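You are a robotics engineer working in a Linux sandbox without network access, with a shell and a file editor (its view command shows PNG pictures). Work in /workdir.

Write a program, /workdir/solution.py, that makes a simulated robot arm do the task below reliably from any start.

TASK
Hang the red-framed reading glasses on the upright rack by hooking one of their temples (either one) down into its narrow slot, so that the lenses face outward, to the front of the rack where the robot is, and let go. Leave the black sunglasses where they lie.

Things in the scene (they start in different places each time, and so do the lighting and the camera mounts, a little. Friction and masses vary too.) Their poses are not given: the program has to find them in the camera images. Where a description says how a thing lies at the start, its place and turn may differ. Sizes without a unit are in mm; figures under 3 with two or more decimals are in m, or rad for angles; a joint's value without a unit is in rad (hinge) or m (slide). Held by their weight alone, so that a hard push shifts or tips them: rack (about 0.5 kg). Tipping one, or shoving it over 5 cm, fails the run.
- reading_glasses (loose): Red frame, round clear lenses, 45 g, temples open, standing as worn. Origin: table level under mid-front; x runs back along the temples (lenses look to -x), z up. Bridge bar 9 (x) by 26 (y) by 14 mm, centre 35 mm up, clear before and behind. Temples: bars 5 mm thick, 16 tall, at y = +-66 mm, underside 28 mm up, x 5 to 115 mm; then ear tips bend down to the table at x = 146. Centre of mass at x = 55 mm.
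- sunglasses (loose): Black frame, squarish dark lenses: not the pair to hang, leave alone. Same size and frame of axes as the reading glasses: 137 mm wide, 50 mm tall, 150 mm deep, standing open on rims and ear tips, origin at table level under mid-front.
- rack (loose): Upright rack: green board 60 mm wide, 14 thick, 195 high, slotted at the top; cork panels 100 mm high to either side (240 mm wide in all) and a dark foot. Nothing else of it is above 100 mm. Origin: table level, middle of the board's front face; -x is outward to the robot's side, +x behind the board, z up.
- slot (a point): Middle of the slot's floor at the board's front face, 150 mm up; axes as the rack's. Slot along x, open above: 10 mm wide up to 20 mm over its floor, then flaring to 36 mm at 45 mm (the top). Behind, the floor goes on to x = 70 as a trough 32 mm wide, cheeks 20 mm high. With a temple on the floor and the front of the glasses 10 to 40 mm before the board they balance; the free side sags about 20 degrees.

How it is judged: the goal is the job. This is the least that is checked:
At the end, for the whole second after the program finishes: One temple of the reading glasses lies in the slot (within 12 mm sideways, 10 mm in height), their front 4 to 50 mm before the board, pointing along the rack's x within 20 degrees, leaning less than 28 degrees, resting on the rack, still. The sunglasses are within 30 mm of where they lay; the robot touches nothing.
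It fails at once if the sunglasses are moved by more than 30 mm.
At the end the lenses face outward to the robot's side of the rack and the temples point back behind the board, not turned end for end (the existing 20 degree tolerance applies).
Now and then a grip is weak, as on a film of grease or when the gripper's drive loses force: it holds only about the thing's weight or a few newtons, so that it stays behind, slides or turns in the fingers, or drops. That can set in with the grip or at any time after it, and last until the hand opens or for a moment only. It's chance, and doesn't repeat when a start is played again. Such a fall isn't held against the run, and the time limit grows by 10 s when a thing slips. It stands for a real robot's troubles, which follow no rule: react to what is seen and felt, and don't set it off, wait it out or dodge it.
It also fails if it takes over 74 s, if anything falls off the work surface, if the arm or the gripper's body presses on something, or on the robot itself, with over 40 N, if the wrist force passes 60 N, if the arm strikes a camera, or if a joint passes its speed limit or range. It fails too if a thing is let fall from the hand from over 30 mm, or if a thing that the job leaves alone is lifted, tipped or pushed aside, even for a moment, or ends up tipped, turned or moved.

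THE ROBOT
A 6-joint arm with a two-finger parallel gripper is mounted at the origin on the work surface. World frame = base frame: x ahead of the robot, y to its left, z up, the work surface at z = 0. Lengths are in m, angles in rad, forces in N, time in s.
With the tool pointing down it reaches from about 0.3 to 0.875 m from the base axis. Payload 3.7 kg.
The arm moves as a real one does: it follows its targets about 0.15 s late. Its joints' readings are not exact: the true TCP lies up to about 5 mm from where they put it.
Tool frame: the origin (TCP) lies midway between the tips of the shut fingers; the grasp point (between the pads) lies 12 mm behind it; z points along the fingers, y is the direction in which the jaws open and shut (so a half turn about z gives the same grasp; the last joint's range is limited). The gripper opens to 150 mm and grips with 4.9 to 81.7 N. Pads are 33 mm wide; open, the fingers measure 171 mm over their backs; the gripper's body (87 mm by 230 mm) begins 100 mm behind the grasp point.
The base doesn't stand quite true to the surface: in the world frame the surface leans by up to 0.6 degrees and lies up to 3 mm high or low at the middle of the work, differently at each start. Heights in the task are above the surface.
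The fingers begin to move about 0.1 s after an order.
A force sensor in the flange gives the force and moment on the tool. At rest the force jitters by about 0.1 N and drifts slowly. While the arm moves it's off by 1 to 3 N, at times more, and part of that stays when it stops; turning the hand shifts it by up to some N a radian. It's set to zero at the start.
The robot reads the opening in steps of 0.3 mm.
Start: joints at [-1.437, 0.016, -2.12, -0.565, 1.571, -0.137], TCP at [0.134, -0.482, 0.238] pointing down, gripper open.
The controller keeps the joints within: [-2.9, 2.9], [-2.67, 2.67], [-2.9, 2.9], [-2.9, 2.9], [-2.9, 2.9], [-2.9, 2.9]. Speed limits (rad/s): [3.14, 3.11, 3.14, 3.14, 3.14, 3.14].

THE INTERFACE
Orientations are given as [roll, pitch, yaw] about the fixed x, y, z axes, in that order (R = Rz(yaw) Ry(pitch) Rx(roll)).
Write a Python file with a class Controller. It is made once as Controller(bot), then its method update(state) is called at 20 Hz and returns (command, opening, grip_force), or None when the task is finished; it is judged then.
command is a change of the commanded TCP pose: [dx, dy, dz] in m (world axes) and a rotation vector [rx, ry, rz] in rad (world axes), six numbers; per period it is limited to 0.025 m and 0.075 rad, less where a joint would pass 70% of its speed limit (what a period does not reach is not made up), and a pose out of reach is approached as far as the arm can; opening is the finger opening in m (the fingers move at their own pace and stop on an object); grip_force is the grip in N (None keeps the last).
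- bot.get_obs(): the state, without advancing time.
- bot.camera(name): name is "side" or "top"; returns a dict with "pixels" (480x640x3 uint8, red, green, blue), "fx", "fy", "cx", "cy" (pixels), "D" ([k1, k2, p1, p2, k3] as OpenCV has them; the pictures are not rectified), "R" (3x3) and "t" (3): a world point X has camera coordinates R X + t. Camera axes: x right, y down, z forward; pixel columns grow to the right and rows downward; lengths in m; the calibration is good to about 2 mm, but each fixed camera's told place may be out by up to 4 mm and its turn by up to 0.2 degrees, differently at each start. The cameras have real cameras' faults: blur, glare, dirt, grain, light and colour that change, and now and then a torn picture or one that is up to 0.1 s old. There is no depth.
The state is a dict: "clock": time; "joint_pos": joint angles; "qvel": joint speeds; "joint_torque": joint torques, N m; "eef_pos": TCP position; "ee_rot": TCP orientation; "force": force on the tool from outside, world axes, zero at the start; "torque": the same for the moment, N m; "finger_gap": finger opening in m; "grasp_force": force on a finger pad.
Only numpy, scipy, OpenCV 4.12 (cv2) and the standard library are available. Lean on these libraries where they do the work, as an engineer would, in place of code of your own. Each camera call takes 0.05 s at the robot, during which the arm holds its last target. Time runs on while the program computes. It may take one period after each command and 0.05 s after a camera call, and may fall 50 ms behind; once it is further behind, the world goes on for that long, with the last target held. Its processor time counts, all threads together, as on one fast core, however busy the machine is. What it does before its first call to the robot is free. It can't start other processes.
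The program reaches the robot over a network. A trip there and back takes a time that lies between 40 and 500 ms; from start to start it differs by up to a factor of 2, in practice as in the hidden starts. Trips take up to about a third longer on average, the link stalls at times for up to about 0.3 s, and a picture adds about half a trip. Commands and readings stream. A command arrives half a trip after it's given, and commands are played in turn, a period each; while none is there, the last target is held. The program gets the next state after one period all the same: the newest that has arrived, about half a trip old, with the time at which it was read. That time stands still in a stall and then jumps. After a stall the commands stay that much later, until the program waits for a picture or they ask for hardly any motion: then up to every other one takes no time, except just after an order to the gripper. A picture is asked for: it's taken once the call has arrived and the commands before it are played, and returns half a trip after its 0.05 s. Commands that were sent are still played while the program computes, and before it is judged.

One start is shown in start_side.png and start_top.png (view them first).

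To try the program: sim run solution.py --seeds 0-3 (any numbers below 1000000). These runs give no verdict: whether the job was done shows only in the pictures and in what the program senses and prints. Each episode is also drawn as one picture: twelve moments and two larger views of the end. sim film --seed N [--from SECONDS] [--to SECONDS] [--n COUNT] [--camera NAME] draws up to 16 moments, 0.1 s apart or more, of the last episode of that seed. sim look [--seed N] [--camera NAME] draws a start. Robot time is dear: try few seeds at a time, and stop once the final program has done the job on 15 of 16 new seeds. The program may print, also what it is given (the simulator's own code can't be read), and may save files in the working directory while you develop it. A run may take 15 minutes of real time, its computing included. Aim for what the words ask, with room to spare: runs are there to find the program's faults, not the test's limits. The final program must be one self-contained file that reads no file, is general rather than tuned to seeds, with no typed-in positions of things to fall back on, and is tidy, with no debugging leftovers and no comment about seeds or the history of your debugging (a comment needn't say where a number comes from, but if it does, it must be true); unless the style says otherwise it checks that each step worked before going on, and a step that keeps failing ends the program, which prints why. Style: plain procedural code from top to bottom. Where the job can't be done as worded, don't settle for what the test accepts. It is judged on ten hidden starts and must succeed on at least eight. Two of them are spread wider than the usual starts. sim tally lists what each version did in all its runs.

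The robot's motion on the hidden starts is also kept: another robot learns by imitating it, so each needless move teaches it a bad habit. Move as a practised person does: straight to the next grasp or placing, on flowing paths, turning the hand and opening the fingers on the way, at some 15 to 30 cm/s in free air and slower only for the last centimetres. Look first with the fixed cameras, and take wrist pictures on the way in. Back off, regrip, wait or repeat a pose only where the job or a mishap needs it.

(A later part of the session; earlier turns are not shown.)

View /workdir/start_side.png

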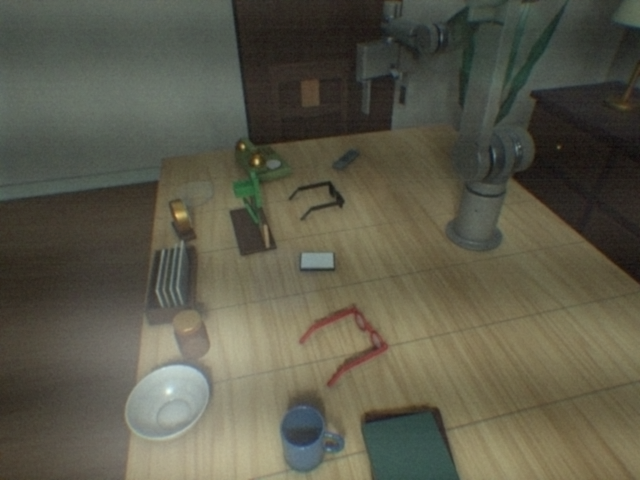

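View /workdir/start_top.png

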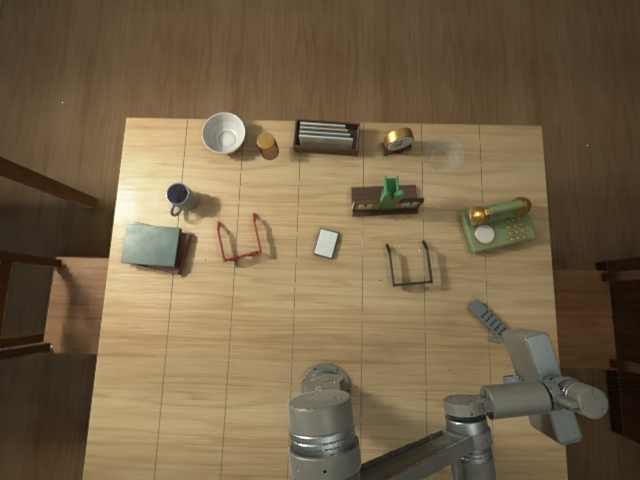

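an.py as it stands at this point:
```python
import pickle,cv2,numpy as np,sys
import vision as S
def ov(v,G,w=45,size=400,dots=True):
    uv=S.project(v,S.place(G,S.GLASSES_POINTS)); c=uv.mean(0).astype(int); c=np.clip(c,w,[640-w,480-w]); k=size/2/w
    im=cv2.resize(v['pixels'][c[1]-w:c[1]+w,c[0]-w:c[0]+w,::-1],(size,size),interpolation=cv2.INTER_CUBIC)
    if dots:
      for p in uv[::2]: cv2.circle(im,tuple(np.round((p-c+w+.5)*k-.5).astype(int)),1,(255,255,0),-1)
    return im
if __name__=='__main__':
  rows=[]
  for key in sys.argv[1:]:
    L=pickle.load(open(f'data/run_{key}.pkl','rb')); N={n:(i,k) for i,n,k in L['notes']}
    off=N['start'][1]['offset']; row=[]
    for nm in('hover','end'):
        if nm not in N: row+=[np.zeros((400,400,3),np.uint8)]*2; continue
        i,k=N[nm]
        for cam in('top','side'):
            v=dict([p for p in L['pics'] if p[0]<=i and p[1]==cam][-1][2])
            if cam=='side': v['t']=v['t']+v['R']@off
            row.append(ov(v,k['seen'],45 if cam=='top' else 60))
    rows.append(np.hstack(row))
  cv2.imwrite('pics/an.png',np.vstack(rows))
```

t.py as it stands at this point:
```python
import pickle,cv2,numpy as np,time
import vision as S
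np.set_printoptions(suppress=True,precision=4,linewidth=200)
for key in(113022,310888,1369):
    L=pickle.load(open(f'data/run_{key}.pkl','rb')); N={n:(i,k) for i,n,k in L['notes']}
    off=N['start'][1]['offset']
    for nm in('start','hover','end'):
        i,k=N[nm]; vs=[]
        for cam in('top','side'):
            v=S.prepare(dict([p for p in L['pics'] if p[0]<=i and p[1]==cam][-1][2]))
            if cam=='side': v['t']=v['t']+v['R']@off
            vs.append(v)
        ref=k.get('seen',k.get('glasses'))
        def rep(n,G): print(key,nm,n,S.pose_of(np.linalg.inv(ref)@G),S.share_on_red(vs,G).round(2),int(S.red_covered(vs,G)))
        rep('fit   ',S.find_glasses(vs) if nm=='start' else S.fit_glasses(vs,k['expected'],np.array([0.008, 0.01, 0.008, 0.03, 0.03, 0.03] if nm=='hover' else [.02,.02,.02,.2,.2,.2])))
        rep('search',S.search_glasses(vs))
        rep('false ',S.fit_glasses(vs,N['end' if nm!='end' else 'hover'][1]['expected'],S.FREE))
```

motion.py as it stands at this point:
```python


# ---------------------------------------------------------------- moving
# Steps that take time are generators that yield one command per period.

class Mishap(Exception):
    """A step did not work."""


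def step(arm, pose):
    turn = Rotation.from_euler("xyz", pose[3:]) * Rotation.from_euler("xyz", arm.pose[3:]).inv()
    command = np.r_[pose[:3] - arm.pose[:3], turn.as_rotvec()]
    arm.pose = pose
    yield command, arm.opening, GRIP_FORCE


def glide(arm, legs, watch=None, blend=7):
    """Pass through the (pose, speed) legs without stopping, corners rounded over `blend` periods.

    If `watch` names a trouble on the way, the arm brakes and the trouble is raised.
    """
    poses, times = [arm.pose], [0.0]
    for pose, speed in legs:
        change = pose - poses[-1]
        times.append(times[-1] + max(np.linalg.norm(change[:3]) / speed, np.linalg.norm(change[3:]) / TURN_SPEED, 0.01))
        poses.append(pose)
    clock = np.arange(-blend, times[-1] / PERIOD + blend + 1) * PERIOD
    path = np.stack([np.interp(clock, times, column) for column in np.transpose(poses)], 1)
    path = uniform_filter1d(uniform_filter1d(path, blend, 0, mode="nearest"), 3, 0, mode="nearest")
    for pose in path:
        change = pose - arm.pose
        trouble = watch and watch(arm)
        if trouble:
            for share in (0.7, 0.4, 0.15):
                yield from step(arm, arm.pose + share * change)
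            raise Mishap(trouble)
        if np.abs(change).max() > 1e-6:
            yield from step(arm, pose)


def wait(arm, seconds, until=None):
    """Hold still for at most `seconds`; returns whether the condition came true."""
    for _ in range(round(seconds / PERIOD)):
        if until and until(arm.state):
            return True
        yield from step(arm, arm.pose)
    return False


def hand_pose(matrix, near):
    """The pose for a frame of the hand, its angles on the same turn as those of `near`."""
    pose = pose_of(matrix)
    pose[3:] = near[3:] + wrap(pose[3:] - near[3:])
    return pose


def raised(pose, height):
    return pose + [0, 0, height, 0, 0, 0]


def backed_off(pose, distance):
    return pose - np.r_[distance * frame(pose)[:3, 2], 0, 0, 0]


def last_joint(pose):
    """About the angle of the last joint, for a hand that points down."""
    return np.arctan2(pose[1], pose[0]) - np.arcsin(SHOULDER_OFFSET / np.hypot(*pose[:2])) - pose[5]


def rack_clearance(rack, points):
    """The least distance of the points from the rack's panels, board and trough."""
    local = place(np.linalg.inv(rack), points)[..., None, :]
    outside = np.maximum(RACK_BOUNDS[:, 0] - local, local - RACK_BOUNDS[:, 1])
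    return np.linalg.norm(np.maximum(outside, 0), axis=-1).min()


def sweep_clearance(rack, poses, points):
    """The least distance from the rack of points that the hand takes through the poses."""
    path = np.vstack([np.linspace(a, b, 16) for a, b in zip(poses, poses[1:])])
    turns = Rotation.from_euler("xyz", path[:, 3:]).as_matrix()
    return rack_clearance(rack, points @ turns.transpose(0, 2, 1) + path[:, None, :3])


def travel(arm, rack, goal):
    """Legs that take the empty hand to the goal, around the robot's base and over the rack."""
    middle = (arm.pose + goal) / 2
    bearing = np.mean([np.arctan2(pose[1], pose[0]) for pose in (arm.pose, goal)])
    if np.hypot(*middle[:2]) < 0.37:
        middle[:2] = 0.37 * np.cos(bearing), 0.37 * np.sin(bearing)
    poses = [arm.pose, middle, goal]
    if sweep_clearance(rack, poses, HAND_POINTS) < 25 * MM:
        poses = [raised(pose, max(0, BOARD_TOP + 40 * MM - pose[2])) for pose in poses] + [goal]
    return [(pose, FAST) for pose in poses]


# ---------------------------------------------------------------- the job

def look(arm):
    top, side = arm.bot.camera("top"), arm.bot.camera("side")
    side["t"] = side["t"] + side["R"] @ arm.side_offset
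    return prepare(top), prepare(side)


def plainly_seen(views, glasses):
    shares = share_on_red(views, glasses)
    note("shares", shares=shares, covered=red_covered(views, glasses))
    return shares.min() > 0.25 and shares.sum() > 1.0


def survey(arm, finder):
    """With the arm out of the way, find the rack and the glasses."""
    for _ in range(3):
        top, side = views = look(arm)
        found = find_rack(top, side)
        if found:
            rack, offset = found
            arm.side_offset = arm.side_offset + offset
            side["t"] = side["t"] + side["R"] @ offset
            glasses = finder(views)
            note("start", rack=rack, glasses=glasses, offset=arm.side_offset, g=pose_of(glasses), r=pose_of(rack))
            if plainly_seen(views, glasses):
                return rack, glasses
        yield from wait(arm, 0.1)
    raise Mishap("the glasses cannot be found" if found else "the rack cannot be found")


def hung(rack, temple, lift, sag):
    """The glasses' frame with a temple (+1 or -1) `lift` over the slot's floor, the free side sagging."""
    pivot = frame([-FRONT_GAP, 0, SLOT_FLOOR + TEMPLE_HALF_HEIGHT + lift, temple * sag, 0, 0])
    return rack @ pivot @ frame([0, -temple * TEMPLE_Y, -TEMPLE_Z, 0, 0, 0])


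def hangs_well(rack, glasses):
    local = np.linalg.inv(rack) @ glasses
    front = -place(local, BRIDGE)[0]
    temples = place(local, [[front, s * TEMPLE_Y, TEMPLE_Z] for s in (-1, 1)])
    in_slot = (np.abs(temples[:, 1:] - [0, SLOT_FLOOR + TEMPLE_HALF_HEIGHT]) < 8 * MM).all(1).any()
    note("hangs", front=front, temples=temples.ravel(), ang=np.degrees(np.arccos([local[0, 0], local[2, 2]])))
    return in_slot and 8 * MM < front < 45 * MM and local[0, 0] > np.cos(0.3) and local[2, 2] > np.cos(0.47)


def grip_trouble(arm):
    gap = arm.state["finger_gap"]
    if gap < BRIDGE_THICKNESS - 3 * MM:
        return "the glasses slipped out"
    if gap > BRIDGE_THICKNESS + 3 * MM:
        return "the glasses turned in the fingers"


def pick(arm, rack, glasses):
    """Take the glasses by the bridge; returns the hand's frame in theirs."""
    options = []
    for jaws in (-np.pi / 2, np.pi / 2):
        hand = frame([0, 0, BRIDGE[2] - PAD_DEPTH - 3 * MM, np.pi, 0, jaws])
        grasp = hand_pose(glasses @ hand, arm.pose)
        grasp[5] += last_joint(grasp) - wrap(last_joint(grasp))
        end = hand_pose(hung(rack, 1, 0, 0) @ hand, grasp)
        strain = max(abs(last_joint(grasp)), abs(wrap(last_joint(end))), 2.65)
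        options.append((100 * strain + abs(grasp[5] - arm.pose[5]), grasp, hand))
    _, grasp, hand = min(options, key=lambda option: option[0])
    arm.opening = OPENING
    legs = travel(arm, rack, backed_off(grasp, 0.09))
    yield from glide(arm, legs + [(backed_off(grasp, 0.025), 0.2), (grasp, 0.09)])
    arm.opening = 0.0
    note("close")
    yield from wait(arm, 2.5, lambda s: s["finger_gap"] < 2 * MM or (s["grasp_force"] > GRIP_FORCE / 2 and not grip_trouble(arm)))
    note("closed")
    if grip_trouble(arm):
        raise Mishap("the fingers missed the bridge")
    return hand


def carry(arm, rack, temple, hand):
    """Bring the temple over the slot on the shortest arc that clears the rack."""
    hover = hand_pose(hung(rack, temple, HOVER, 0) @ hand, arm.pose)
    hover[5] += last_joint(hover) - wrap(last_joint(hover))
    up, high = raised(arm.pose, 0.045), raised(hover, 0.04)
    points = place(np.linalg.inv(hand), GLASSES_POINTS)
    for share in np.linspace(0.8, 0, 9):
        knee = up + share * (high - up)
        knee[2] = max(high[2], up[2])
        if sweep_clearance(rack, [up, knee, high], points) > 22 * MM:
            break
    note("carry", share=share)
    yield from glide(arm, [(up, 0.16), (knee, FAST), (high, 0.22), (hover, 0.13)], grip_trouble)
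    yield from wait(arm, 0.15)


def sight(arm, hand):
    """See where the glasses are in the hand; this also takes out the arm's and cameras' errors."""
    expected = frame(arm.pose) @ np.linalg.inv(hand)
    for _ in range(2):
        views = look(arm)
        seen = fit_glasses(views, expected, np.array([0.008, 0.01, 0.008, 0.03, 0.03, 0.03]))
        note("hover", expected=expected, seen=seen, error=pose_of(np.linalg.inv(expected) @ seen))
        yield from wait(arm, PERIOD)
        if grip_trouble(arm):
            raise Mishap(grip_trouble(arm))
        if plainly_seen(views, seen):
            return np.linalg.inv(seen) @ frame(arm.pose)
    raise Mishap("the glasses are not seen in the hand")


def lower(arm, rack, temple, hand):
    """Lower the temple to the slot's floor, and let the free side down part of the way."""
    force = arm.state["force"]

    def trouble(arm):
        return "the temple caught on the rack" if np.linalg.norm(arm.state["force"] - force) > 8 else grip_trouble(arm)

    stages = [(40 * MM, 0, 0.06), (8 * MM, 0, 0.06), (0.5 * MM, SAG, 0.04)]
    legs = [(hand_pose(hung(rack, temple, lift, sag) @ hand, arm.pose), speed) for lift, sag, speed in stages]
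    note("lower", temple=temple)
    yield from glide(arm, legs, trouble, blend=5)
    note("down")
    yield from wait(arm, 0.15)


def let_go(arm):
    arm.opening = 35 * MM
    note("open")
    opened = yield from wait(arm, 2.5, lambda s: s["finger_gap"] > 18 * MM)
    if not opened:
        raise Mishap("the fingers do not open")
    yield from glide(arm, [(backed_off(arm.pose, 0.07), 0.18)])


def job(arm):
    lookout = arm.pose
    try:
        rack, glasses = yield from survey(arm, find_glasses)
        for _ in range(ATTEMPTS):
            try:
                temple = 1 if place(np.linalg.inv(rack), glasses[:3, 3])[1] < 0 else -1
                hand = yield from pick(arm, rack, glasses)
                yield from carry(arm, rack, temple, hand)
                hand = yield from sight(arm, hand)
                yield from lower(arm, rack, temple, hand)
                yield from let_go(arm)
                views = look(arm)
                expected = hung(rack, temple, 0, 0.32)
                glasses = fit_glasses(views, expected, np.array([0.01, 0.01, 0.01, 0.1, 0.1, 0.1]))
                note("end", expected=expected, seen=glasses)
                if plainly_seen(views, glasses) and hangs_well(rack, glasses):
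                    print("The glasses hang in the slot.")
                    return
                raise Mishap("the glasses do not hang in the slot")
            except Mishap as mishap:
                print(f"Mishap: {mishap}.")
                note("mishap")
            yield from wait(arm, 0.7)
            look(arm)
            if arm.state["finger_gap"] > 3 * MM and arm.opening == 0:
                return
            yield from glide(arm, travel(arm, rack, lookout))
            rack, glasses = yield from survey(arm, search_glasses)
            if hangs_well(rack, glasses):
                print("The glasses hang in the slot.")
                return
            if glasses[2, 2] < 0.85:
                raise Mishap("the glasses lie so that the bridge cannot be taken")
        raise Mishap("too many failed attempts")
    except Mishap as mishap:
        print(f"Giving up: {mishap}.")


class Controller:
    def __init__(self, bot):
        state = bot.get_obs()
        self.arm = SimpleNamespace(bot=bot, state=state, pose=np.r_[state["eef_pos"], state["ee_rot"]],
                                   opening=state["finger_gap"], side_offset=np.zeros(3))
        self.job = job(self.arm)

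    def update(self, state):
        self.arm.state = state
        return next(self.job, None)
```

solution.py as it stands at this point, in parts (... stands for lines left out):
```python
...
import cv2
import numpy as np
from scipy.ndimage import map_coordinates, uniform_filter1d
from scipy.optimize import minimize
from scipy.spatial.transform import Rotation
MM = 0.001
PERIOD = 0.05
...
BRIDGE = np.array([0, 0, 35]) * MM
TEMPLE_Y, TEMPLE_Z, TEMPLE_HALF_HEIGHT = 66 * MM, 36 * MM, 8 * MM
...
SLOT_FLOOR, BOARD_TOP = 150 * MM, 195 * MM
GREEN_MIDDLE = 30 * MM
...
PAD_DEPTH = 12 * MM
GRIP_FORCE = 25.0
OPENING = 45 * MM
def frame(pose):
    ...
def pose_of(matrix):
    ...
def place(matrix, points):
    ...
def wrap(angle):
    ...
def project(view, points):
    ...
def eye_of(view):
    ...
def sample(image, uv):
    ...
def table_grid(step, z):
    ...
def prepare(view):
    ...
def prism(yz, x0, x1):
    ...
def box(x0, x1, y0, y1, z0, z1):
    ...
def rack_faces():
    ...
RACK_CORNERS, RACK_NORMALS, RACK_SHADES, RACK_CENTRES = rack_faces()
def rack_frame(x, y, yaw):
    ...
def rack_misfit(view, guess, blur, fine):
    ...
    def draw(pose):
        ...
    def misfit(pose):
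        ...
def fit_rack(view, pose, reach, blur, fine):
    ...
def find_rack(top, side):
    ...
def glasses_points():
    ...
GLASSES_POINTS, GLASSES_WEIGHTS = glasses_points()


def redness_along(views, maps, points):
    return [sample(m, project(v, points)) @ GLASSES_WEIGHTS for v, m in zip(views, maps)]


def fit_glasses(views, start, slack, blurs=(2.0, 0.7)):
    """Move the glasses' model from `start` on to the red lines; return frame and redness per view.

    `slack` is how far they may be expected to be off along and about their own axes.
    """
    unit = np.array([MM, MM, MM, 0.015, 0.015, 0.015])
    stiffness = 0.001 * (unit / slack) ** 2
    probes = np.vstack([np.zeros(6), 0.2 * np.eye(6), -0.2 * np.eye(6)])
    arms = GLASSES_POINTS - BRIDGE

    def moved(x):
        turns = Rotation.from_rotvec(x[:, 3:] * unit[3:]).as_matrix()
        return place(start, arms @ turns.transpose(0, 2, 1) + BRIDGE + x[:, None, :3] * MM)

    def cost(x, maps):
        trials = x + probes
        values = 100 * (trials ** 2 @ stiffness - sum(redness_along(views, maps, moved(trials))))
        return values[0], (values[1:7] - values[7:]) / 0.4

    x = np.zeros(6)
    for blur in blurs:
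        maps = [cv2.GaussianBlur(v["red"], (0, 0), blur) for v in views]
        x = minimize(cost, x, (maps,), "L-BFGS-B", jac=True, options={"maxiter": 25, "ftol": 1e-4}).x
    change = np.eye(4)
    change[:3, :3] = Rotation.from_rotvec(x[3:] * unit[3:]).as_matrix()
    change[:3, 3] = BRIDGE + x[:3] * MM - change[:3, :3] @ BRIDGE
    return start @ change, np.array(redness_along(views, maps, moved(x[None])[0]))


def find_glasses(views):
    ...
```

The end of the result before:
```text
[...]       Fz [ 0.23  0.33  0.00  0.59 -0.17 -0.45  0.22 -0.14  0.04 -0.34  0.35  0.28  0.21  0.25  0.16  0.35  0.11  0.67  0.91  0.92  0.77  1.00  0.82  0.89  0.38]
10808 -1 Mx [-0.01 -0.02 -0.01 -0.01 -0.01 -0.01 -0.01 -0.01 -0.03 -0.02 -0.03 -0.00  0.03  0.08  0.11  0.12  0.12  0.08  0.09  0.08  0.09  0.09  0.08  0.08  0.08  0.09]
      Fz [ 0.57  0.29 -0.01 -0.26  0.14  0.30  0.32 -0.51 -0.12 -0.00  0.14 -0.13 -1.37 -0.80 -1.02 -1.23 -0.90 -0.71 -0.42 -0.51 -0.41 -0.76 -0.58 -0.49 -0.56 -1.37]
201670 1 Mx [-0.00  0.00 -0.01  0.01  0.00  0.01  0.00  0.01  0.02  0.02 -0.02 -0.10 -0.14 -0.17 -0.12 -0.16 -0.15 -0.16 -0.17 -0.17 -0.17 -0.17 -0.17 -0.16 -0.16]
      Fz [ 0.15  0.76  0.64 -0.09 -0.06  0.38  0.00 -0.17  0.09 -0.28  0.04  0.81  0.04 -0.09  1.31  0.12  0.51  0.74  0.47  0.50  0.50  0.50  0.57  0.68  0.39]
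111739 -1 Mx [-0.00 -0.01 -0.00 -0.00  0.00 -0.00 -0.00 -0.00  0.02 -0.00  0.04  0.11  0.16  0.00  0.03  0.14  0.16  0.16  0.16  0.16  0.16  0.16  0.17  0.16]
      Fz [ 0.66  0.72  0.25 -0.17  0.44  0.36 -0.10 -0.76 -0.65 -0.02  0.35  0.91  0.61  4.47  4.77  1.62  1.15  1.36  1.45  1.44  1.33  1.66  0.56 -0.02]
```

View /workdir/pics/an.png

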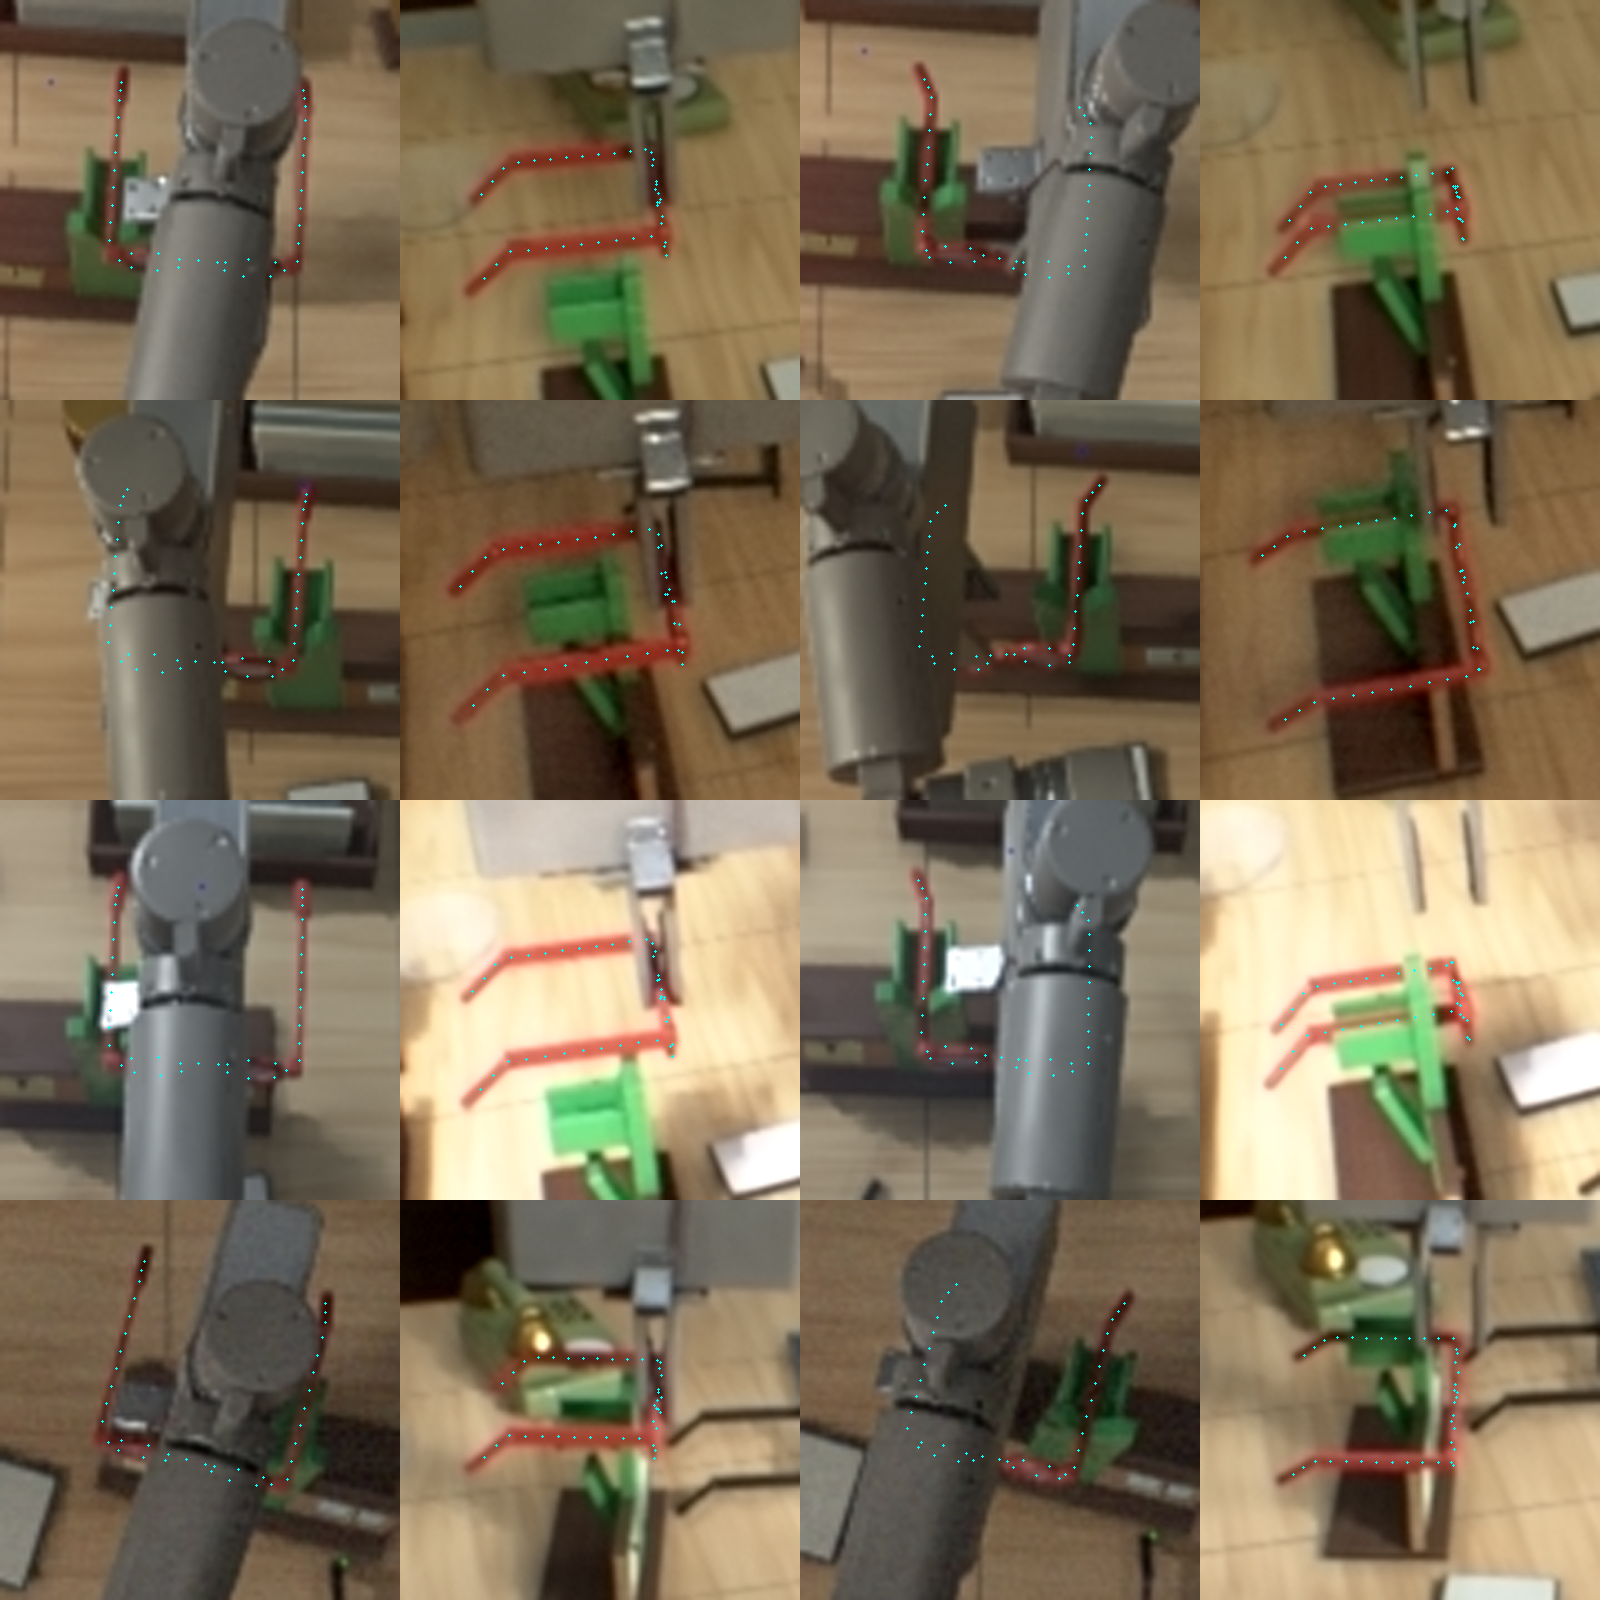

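```bash
cd /workdir; python3 - <<'E'
s=open('motion.py').read()
s=s.replace("(0.5 * MM, SAG, 0.04)","(1.5 * MM, SAG, 0.04)").replace("< 8 * MM).all(1)","< [7 * MM, 10 * MM]).all(1)")
open('motion.py','w').write(s)
E
cat > drop.py <<'E'

_C2 = Controller
class Controller(_C2):
    def update(s, st):
        r = super().update(st)
        N = [i for i, n, k in s.log['notes'] if n == 'carry']
        if r is not None and N:
            if not hasattr(s, 'dk'):
                s.dk = DROPS[int(abs([p for p in s.log['pics'] if p[1] == 'top'][0][2]['t'][0]) * 1e7)]
            if 0 <= len(s.log['tr']) - N[0] - s.dk < 4:
                r = (r[0], 0.022, r[2])
        return r
E
(cat vision.py motion.py hook.py drop.py; echo "DROPS={113022:22,310888:32,1369:40,258304:200,221699:50,177628:30,10808:38,201670:26,111739:46}") | sed 's/raise Mishap("the glasses lie so that the bridge cannot be taken")/raise Mishap("lie")\n            return/; s/^    if gap > BRIDGE_THICKNESS + 3 \* MM:/    if gap > BRIDGE_THICKNESS + 30 * MM:/' > dev.py; sim run dev.py --seeds 0,1,2,4,6,7 2>&1 | grep -v -e shares -e peaks
```

```text
seed 0: ran (15.39 s, 0.53 s of it while the program computed)
  printed:
    0.0 start gap 150.0 f 0.0 {'offset': [-0.0051, -0.0002, 0.0], 'g': [0.4505, 0.183, 0.0011, 0.0026, -0.0017, -0.3827], 'r': [0.683, 0.1449, 0.0, 0.0, 0.0, 0.1763]}
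    4.72 close gap 45.0 f 0.0 {}
    5.43 closed gap 8.9 f 20.0 {}
    5.43 carry gap 8.9 f 20.0 {'share': 0.5}
    Mishap: the glasses slipped out.
    7.38 mishap gap 0.3 f 0.0 {}
    12.61 start gap 0.3 f 0.0 {'offset': [-0.0051, 0.0008, 0.0], 'g': [0.5249, 0.1904, 0.0489, 3.1305, 0.0016, 3.0826], 'r': [0.6829, 0.1449, 0.0, 0.0, 0.0, 0.1746]}
    12.61 hangs gap 0.3 f 0.0 {'front': 0.1476, 'temples': [-0.3065, 0.0426, 0.012, -0.2759, 0.171, 0.0134], 'ang': [166.6124, 179.3551]}
    Giving up: lie.
    LOG 113022
seed 1: ran (16.07 s, 0.78 s of it while the program computed)
  printed:
    0.0 start gap 150.0 f 0.0 {'offset': [0.0043, -0.0023, 0.0], 'g': [0.4904, -0.2356, 0.0007, 0.0034, -0.0001, 0.3748], 'r': [0.7097, -0.0111, 0.0, 0.0, 0.0, -0.0928]}
    3.77 close gap 45.0 f 0.0 {}
    4.54 closed gap 8.9 f 20.0 {}
    4.54 carry gap 8.9 f 20.0 {'share': 0.7}
    6.94 hover gap 13.6 f 0.0 {'error': [-0.0008, 0.0032, -0.0065, -0.0017, 0.0003, 0.0033]}
    Mishap: the glasses slipped out.
    8.12 mishap gap 0.3 f 0.0 {}
    12.93 start gap 0.3 f 0.0 {'offset': [-0.0111, 0.0087, 0.0], 'g': [0.6905, -0.0536, 0.1214, 0.5568, 0.191, 0.1094], 'r': [0.7478, -0.0573, 0.0, 0.0, 0.0, 1.4451]}
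    12.93 hangs gap 0.3 f 0.0 {'front': 0.0202, 'temples': [-0.0721, 0.0213, 0.1133, 0.04, 0.0346, 0.1818], 'ang': [76.7807, 33.5375]}
    Giving up: lie.
    LOG 310888
seed 2: ran (22.55 s, 1.18 s of it while the program computed)
  printed:
    0.0 start gap 150.0 f 0.0 {'offset': [0.0022, 0.0125, 0.0], 'g': [0.4597, 0.1885, 0.0041, 0.0062, -0.0026, -0.3243], 'r': [0.6132, -0.0798, 0.0, 0.0, 0.0, -0.0445]}
    5.19 close gap 45.0 f 0.0 {}
    6.15 closed gap 8.9 f 20.0 {}
    6.15 carry gap 8.9 f 20.0 {'share': 0.6}
    8.53 hover gap 8.9 f 20.0 {'error': [-0.0008, 0.0047, -0.0007, -0.0003, 0.001, -0.0056]}
    Mishap: the glasses slipped out.
    10.1 mishap gap 0.3 f 0.0 {}
    Giving up: the rack cannot be found.
    LOG 1369
seed 4: ran (19.07 s, 0.6 s of it while the program computed)
  printed:
    0.0 start gap 150.0 f 0.0 {'offset': [0.0052, 0.0058, 0.0], 'g': [0.492, 0.318, 0.0026, 0.0005, -0.0001, -0.3348], 'r': [0.6595, 0.0702, 0.0, 0.0, 0.0, -0.0392]}
    5.35 close gap 45.0 f 0.0 {}
    6.27 closed gap 8.9 f 20.0 {}
    6.27 carry gap 8.9 f 20.0 {'share': 0.7}
    8.56 hover gap 8.9 f 20.0 {'error': [-0.0009, 0.0, 0.0001, -0.001, 0.0028, -0.0047]}
    9.77 lower gap 8.9 f 20.0 {'temple': -1}
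    Mishap: the glasses slipped out.
    10.82 mishap gap 0.3 f 0.0 {}
    16.22 start gap 0.3 f 0.0 {'offset': [0.0056, 0.0021, 0.0], 'g': [0.6825, 0.1121, 0.0237, -1.1872, -1.4624, 0.7519], 'r': [0.6588, 0.0704, 0.0, 0.0, 0.0, -0.0332]}
    16.22 hangs gap 0.3 f 0.0 {'front': 0.0098, 'temples': [-0.0356, -0.0032, 0.0415, 0.0156, 0.1178, 0.0283], 'ang': [85.6118, 87.6796]}
    Giving up: lie.
    LOG 221699
seed 6: ran (18.05 s, 0.66 s of it while the program computed)
  printed:
    0.0 start gap 150.0 f 0.0 {'offset': [-0.0007, -0.0012, 0.0], 'g': [0.3765, 0.3264, -0.0012, -0.0006, 0.0037, -0.1049], 'r': [0.5499, -0.1812, 0.0, 0.0, 0.0, -0.2458]}
    5.76 close gap 45.0 f 0.0 {}
    6.62 closed gap 8.9 f 20.0 {}
    6.62 carry gap 8.9 f 20.0 {'share': 0.8}
    Mishap: the glasses slipped out.
    9.66 mishap gap 0.3 f 0.0 {}
    14.47 start gap 0.3 f 0.0 {'offset': [-0.0014, -0.0011, 0.0], 'g': [0.5168, -0.0185, 0.0432, -0.604, 0.0649, -0.6499], 'r': [0.55, -0.181, 0.0, 0.0, 0.0, -0.2502]}
    14.47 hangs gap 0.3 f 0.0 {'front': 0.0629, 'temples': [-0.0237, 0.0919, 0.1061, 0.0141, 0.1939, 0.0313], 'ang': [23.1826, 34.783]}
    Giving up: lie.
    LOG 10808
seed 7: ran (14.15 s, 0.73 s of it while the program computed)
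  printed:
    0.0 start gap 150.0 f 0.0 {'offset': [0.0024, -0.0012, 0.0], 'g': [0.4107, -0.1251, -0.0012, 0.0016, 0.0033, -0.2184], 'r': [0.6698, 0.0362, 0.0, 0.0, 0.0, -0.126]}
    4.13 close gap 45.0 f 0.0 {}
    5.0 closed gap 8.9 f 20.0 {}
    5.0 carry gap 8.9 f 20.0 {'share': 0.8}
    Mishap: the glasses slipped out.
    6.11 mishap gap 0.3 f 0.0 {}
    10.66 start gap 0.3 f 0.0 {'offset': [0.0024, -0.0014, 0.0], 'g': [0.4157, -0.1258, -0.0021, 0.0173, 0.0118, -0.2171], 'r': [0.6698, 0.0362, 0.0, 0.0, 0.0, -0.1239]}
    10.66 hangs gap 0.3 f 0.0 {'front': 0.2318, 'temples': [-0.0072, -0.2801, 0.03, 0.0051, -0.1487, 0.0323], 'ang': [5.3825, 1.1991]}
    LOG 201670
seed 0 drawn, picture: /workdir/pics/film_23_0.png
seed 1 drawn, picture: /workdir/pics/film_23_1.png
seed 2 drawn, picture: /workdir/pics/film_23_2.png
seed 4 drawn, picture: /workdir/pics/film_23_4.png
seed 6 drawn, picture: /workdir/pics/film_23_6.png
seed 7 drawn, picture: /workdir/pics/film_23_7.png
6 run
```

```bash
cd /workdir; mkdir -p drops; for k in 113022 310888 1369 221699 10808 201670; do cp data/run_$k.pkl drops/; done; cat > dr.py <<'E'
import pickle,cv2,numpy as np,sys
import vision as S
rows=[]
for key in (113022,310888,1369,221699,10808):
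    L=pickle.load(open(f'drops/run_{key}.pkl','rb')); k=[k for i,n,k in L['notes'] if n=='start'][0]
    row=[]
    for cam in('top','side'):
        v=[p for p in L['pics'] if p[1]==cam][-1][2]
        c=S.project(v,S.place(k['rack'],[-.03,0,.06])).astype(int); w=65 if cam=='top' else 90
        row.append(cv2.resize(v['pixels'][c[1]-w:c[1]+w,c[0]-w:c[0]+w,::-1],(400,400),interpolation=cv2.INTER_CUBIC))
    rows.append(np.vstack(row))
cv2.imwrite('pics/t.png',np.hstack(rows))
E
python3 dr.py; sim film --seed 0 --from 6.3 --to 7.9 --n 16
```

View /workdir/pics/t.png

```text
picture: /workdir/pics/part_0_0.png
```

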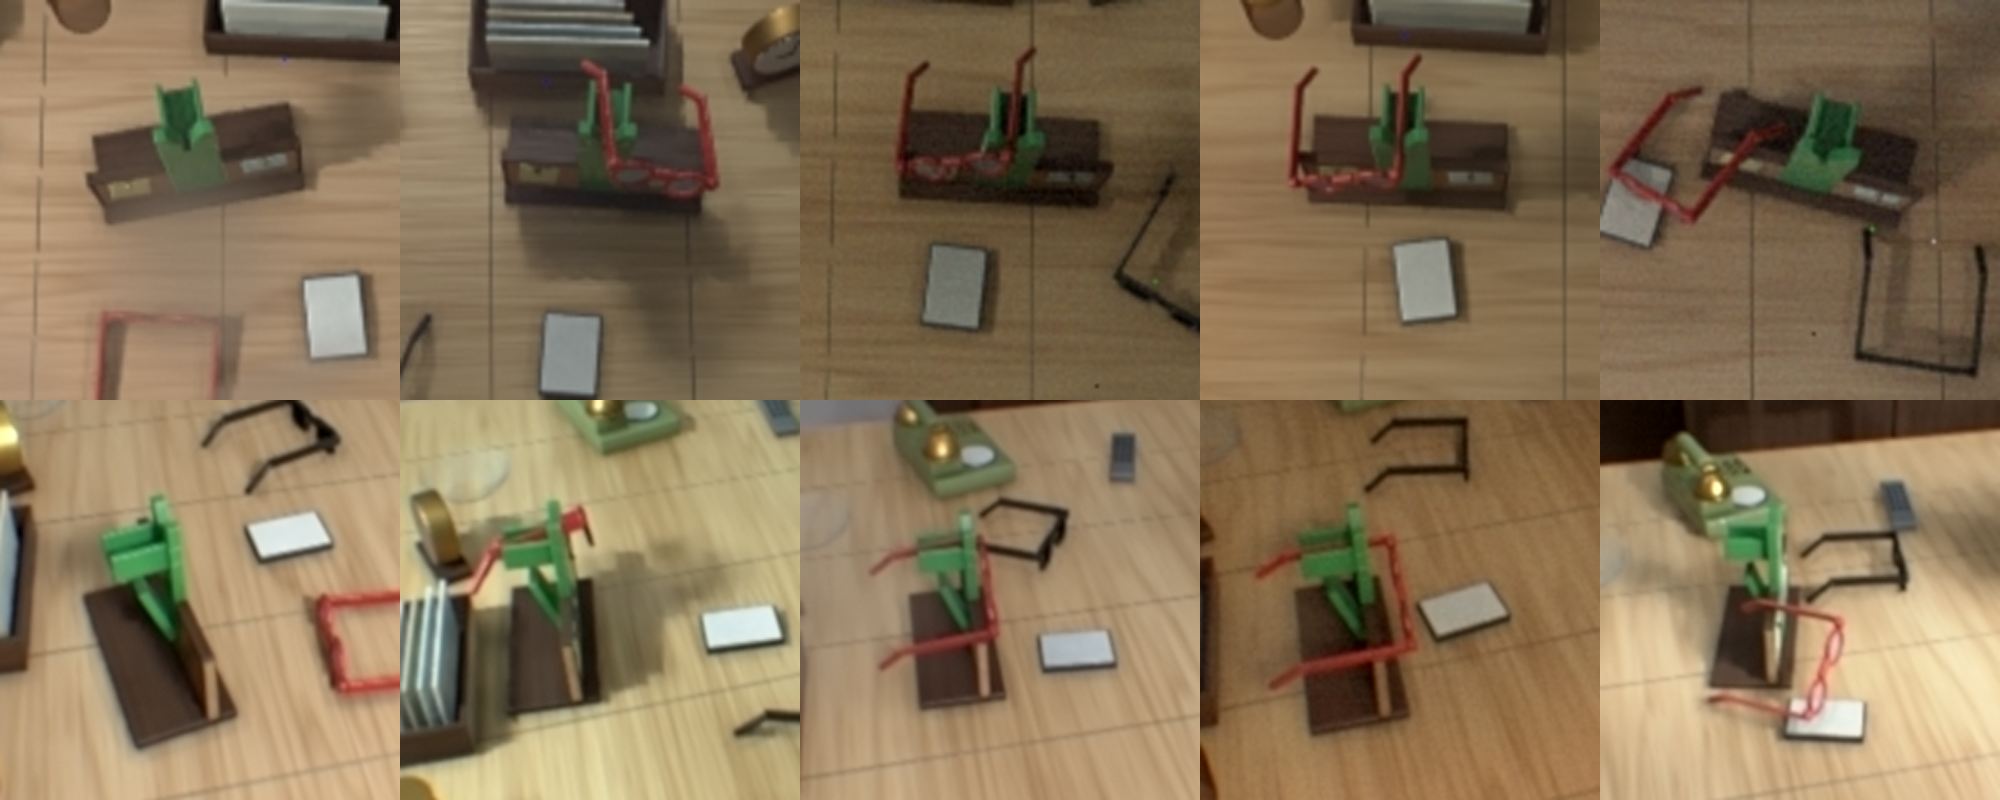

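View /workdir/pics/part_0_0.png

```bash
cd /workdir; cat > fk.py <<'E'
import pickle,glob,numpy as np
from scipy.optimize import least_squares
from scipy.spatial.transform import Rotation as R
np.set_printoptions(suppress=True,precision=4)
Q=[];P=[];E=[]
for f in glob.glob('data/run_*'):
    for s,_,_ in pickle.load(open(f,'rb'))['tr'][::6]: Q.append(s['joint_pos']);P.append(s['eef_pos']);E.append(s['ee_rot'])
Q=np.array(Q);P=np.array(P);E=R.from_euler('xyz',E); print(Q.min(0),Q.max(0))
import itertools
best=[]
for sg in itertools.product((1,-1),repeat=3):
  for s5,s6 in itertools.product((1,-1),repeat=2):
    # pitch sum constant for a down-pointing tool
    v=Q[:,1:4]@sg; best.append((np.std(v),sg,v.mean()))
print(sorted(best)[0])
sg=np.array(sorted(best)[0][1]); sg=sg*sg[0]
a=np.cumsum(Q[:,1:4]*sg,1)
loc=R.from_euler('z',-Q[:,:1]).apply(P); tz=R.from_euler('z',-Q[:,:1]).apply(E.as_matrix()[:,:,2])
A=np.c_[np.sin(a),np.cos(a),np.ones(len(a))]
for k in(0,2):
    x,res,_,_=np.linalg.lstsq(np.c_[A,tz[:,k]],loc[:,k],rcond=None); print(k,x,res)
print(np.linalg.lstsq(np.c_[np.ones(len(a)),tz[:,1]],loc[:,1],rcond=None)[:2])
i=np.argmax(abs(Q[:,4]-1.57)); print(Q[i],tz[i],a[i])
E
python3 fk.py
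```

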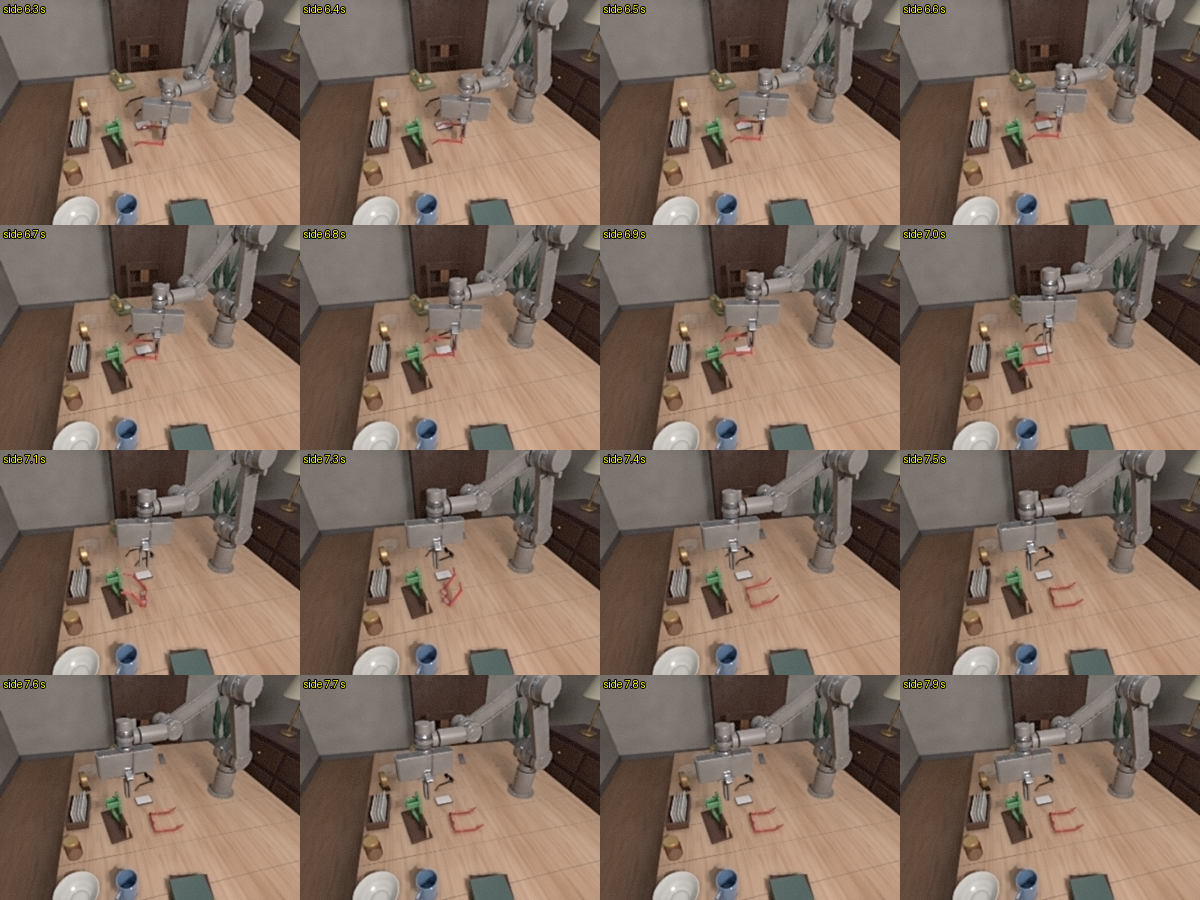

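```text
[-1.4368 -0.2651 -2.6113 -1.6091  1.4329 -0.1368] [ 0.5766  0.6506 -1.6249 -0.4689  1.7069  2.3624]
(np.float64(0.004624693599903808), (-1, 1, -1), np.float64(-1.5715254173107365))
0 [ 0.4156  0.3268  0.2126  0.      0.     -0.     -0.      0.2768] [0.]
2 [ 0.      0.     -0.      0.4156  0.3268  0.2126  0.2746  0.2768] [0.]
(array([0.0682, 0.2768]), array([0.]))
[-0.0709  0.4319 -1.9542 -0.7977  1.4329  1.6557] [-0.0173 -0.1375 -0.9904] [0.4319 2.386  1.5883]
```

```bash
cd /workdir; python3 - <<'E'
s=open('vision.py').read()
a=s.index("def search_glasses")
s=s[:a]+'''def red_clutter(view, glasses):
    """The red in a view that does not belong to the glasses."""
    return cv2.dilate(view["red"] * (drawn(view, glasses, 6) == 0), np.ones((3, 3), np.uint8))


def search_glasses(views, clutter, hints):
    """Find the glasses however they lie or hang: from the hints, and by a narrowing random search."""
    fresh = [np.maximum(view["red"] - old, 0) for view, old in zip(views, clutter)]
    grid = np.vstack([table_grid(0.015, z).reshape(-1, 3) for z in np.arange(0.02, 0.25, 0.03)])
    blobs = [sample(cv2.GaussianBlur(red ** 2, (0, 0), 0.045 * view["fx"]), project(view, grid))
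             for view, red in zip(views, fresh)]
    centre = grid[np.prod(blobs, 0).argmax()]

    corners = np.array([(143, -66, 7), (115, -66, 36), (0, -66, 36), (0, 66, 36), (115, 66, 36), (143, 66, 7)]) * MM
    outline = np.vstack([np.linspace(a, b, n, endpoint=False)
                         for a, b, n in zip(corners, corners[1:], (2, 5, 6, 5, 2))] + [corners[-1]])
    middle = outline.mean(0)
    random = np.random.default_rng(0)
    turns = Rotation.random(15000, random)
    spots = centre + random.normal(0, 0.025, (len(turns), 3))
    for blur, keep, spread in ((4.0, 1000, 0.010), (3.0, 500, 0.006), (2.0, 250, 0.003), (1.5, 1000, 0)):
        points = (outline - middle) @ turns.as_matrix().transpose(0, 2, 1) + spots[:, None]
        score = 0
        for view, red in zip(views, fresh):
            uv = project(view, points)
            along = sample(cv2.GaussianBlur(red, (0, 0), blur), (uv[:, 1:] + uv[:, :-1]) / 2)
            score += (np.sqrt(along * np.linalg.norm(np.diff(uv, axis=1), axis=2))).sum(1)
        best = np.argsort(-score)[:keep].repeat(5000 // keep if spread else 1)
        turns = Rotation.from_rotvec(random.normal(0, 16 * spread, (len(best), 3))) * turns[best]
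        spots = spots[best] + random.normal(0, spread, (len(best), 3))

    starts, tried = list(hints), np.zeros(len(turns), bool)
    for _ in range(6):
        i = tried.argmin()
        tried |= (turns * turns[i].inv()).magnitude() < 0.6
        start = frame(np.r_[spots[i] - turns[i].apply(middle), turns[i].as_euler("xyz")])
        starts += [start, start @ frame([0, 0, 2 * TEMPLE_Z, np.pi, 0, 0])]
    fits = [fit_glasses(views, start, FREE) for start in starts]
    return max(fits, key=lambda fit: sum((v["red"] - 0.15)[drawn(v, fit, 2) > 0].sum() for v in views))
'''
a=s.index("def red_covered"); b=s.index("def fit_glasses")
s=s[:a]+'''def drawn(view, glasses, radius):
    """A mask of the pixels within `radius` of the glasses' model."""
    mask = np.zeros(view["red"].shape, np.uint8)
    for u, v in np.round(project(view, place(glasses, GLASSES_POINTS))).astype(int).tolist():
        cv2.circle(mask, (u, v), radius, 1, -1)
    return mask


'''+s[b:]
open('vision.py','w').write(s)
E
cat > t.py <<'E'
import pickle,cv2,numpy as np,time,glob
import vision as S
from an import ov
np.set_printoptions(suppress=True,precision=3,linewidth=200)
def views(L,i,off):
    vs=[]
    for cam in('top','side'):
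        v=S.prepare(dict([p for p in L['pics'] if p[0]<=i and p[1]==cam][-1][2]))
        if cam=='side': v['t']=v['t']+v['R']@off
        vs.append(v)
    return vs
out=[]
for f in sorted(glob.glob('drops/*'))+['data/run_258304.pkl','data/run_177628.pkl','data/run_111739.pkl']:
    L=pickle.load(open(f,'rb')); i0,_,k0=L['notes'][0]; off=k0['offset']
    v0=views(L,i0,off); cl=[S.red_clutter(v,k0['glasses']) for v in v0]
    for i,n,k in L['notes']+[(10**6,'last',{})]:
        if n in('hover','mishap','last'):
            vs=views(L,i+(20 if n=='mishap' else 0),off); t=time.time(); G=S.search_glasses(vs,cl,[]); t=time.time()-t
            print(f,n,S.pose_of(np.linalg.inv(k0['rack'])@G),S.share_on_red(vs,G).round(2),round(t,2))
            out.append(np.vstack([ov(vs[0],G,50,220),ov(vs[1],G,65,220)]))
while len(out)%8: out.append(out[0]*0)
cv2.imwrite('pics/t.png',np.vstack([np.hstack(out[i:i+8]) for i in range(0,len(out),8)]))
E
python3 t.py
```

View /workdir/pics/t.png

```text
drops/run_10808.pkl mishap [-0.072  0.149  0.043 -0.621  0.053 -0.389] [0.87 0.96] 0.54
drops/run_10808.pkl last [-0.072  0.149  0.043 -0.605  0.062 -0.398] [1.   0.96] 0.4
drops/run_113022.pkl mishap [-0.148  0.072  0.047  3.133 -0.006  2.903] [0.29 1.  ] 0.49
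drops/run_113022.pkl last [-0.148  0.073  0.048  3.131  0.004  2.907] [0.81 1.  ] 0.45
drops/run_1369.pkl hover [-0.014 -0.034  0.068 -1.609 -0.012 -0.083] [0.67 0.58] 0.45
drops/run_1369.pkl mishap [-0.015  0.045  0.109 -0.483  0.148 -0.072] [0.7  0.79] 0.44
drops/run_1369.pkl last [-0.015  0.045  0.11  -0.492  0.15  -0.076] [1.   0.79] 0.47
drops/run_201670.pkl mishap [-0.232 -0.194 -0.002  0.015  0.009 -0.086] [0.55 0.99] 0.45
drops/run_201670.pkl last [-0.232 -0.193 -0.002  0.014  0.009 -0.092] [1.   0.99] 0.47
drops/run_221699.pkl hover [-0.026  0.067  0.179 -0.005  0.023 -0.02 ] [0.46 0.96] 0.46
drops/run_221699.pkl mishap [-0.021  0.043  0.096 -0.473 -0.082 -0.017] [0.47 0.69] 0.51
drops/run_221699.pkl last [-0.028  0.048  0.101 -0.401  0.011 -0.003] [1.   0.76] 0.45
drops/run_310888.pkl hover [ 0.081  0.05   0.155 -1.476  0.495 -2.873] [0.79 0.29] 0.5
drops/run_310888.pkl mishap [-0.037  0.065  0.188  0.588  0.227  0.21 ] [0.41 0.68] 0.55
drops/run_310888.pkl last [-0.03  -0.048  0.113  0.551  0.189  0.183] [0.99 0.73] 0.51
data/run_258304.pkl mishap [-0.192 -0.257  0.002 -0.004  0.047  0.062] [0.46 1.  ] 0.59
data/run_258304.pkl hover [-0.023 -0.065  0.176 -0.     0.006 -0.017] [0.81 0.98] 0.54
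data/run_258304.pkl last [-0.015 -0.038  0.125 -1.567 -0.081  0.059] [0.8 0.4] 0.52
data/run_177628.pkl hover [-0.023 -0.067  0.178  0.015  0.    -0.017] [0.71 0.98] 0.47
data/run_177628.pkl last [-0.018  0.07   0.197  0.881  0.079 -0.031] [0.37 0.66] 0.52
data/run_111739.pkl hover [-0.021  0.065  0.177 -0.007  0.    -0.012] [0.65 0.97] 0.69
data/run_111739.pkl last [-0.022  0.055  0.107  1.869 -0.061 -0.004] [0.76 0.66] 0.66
```

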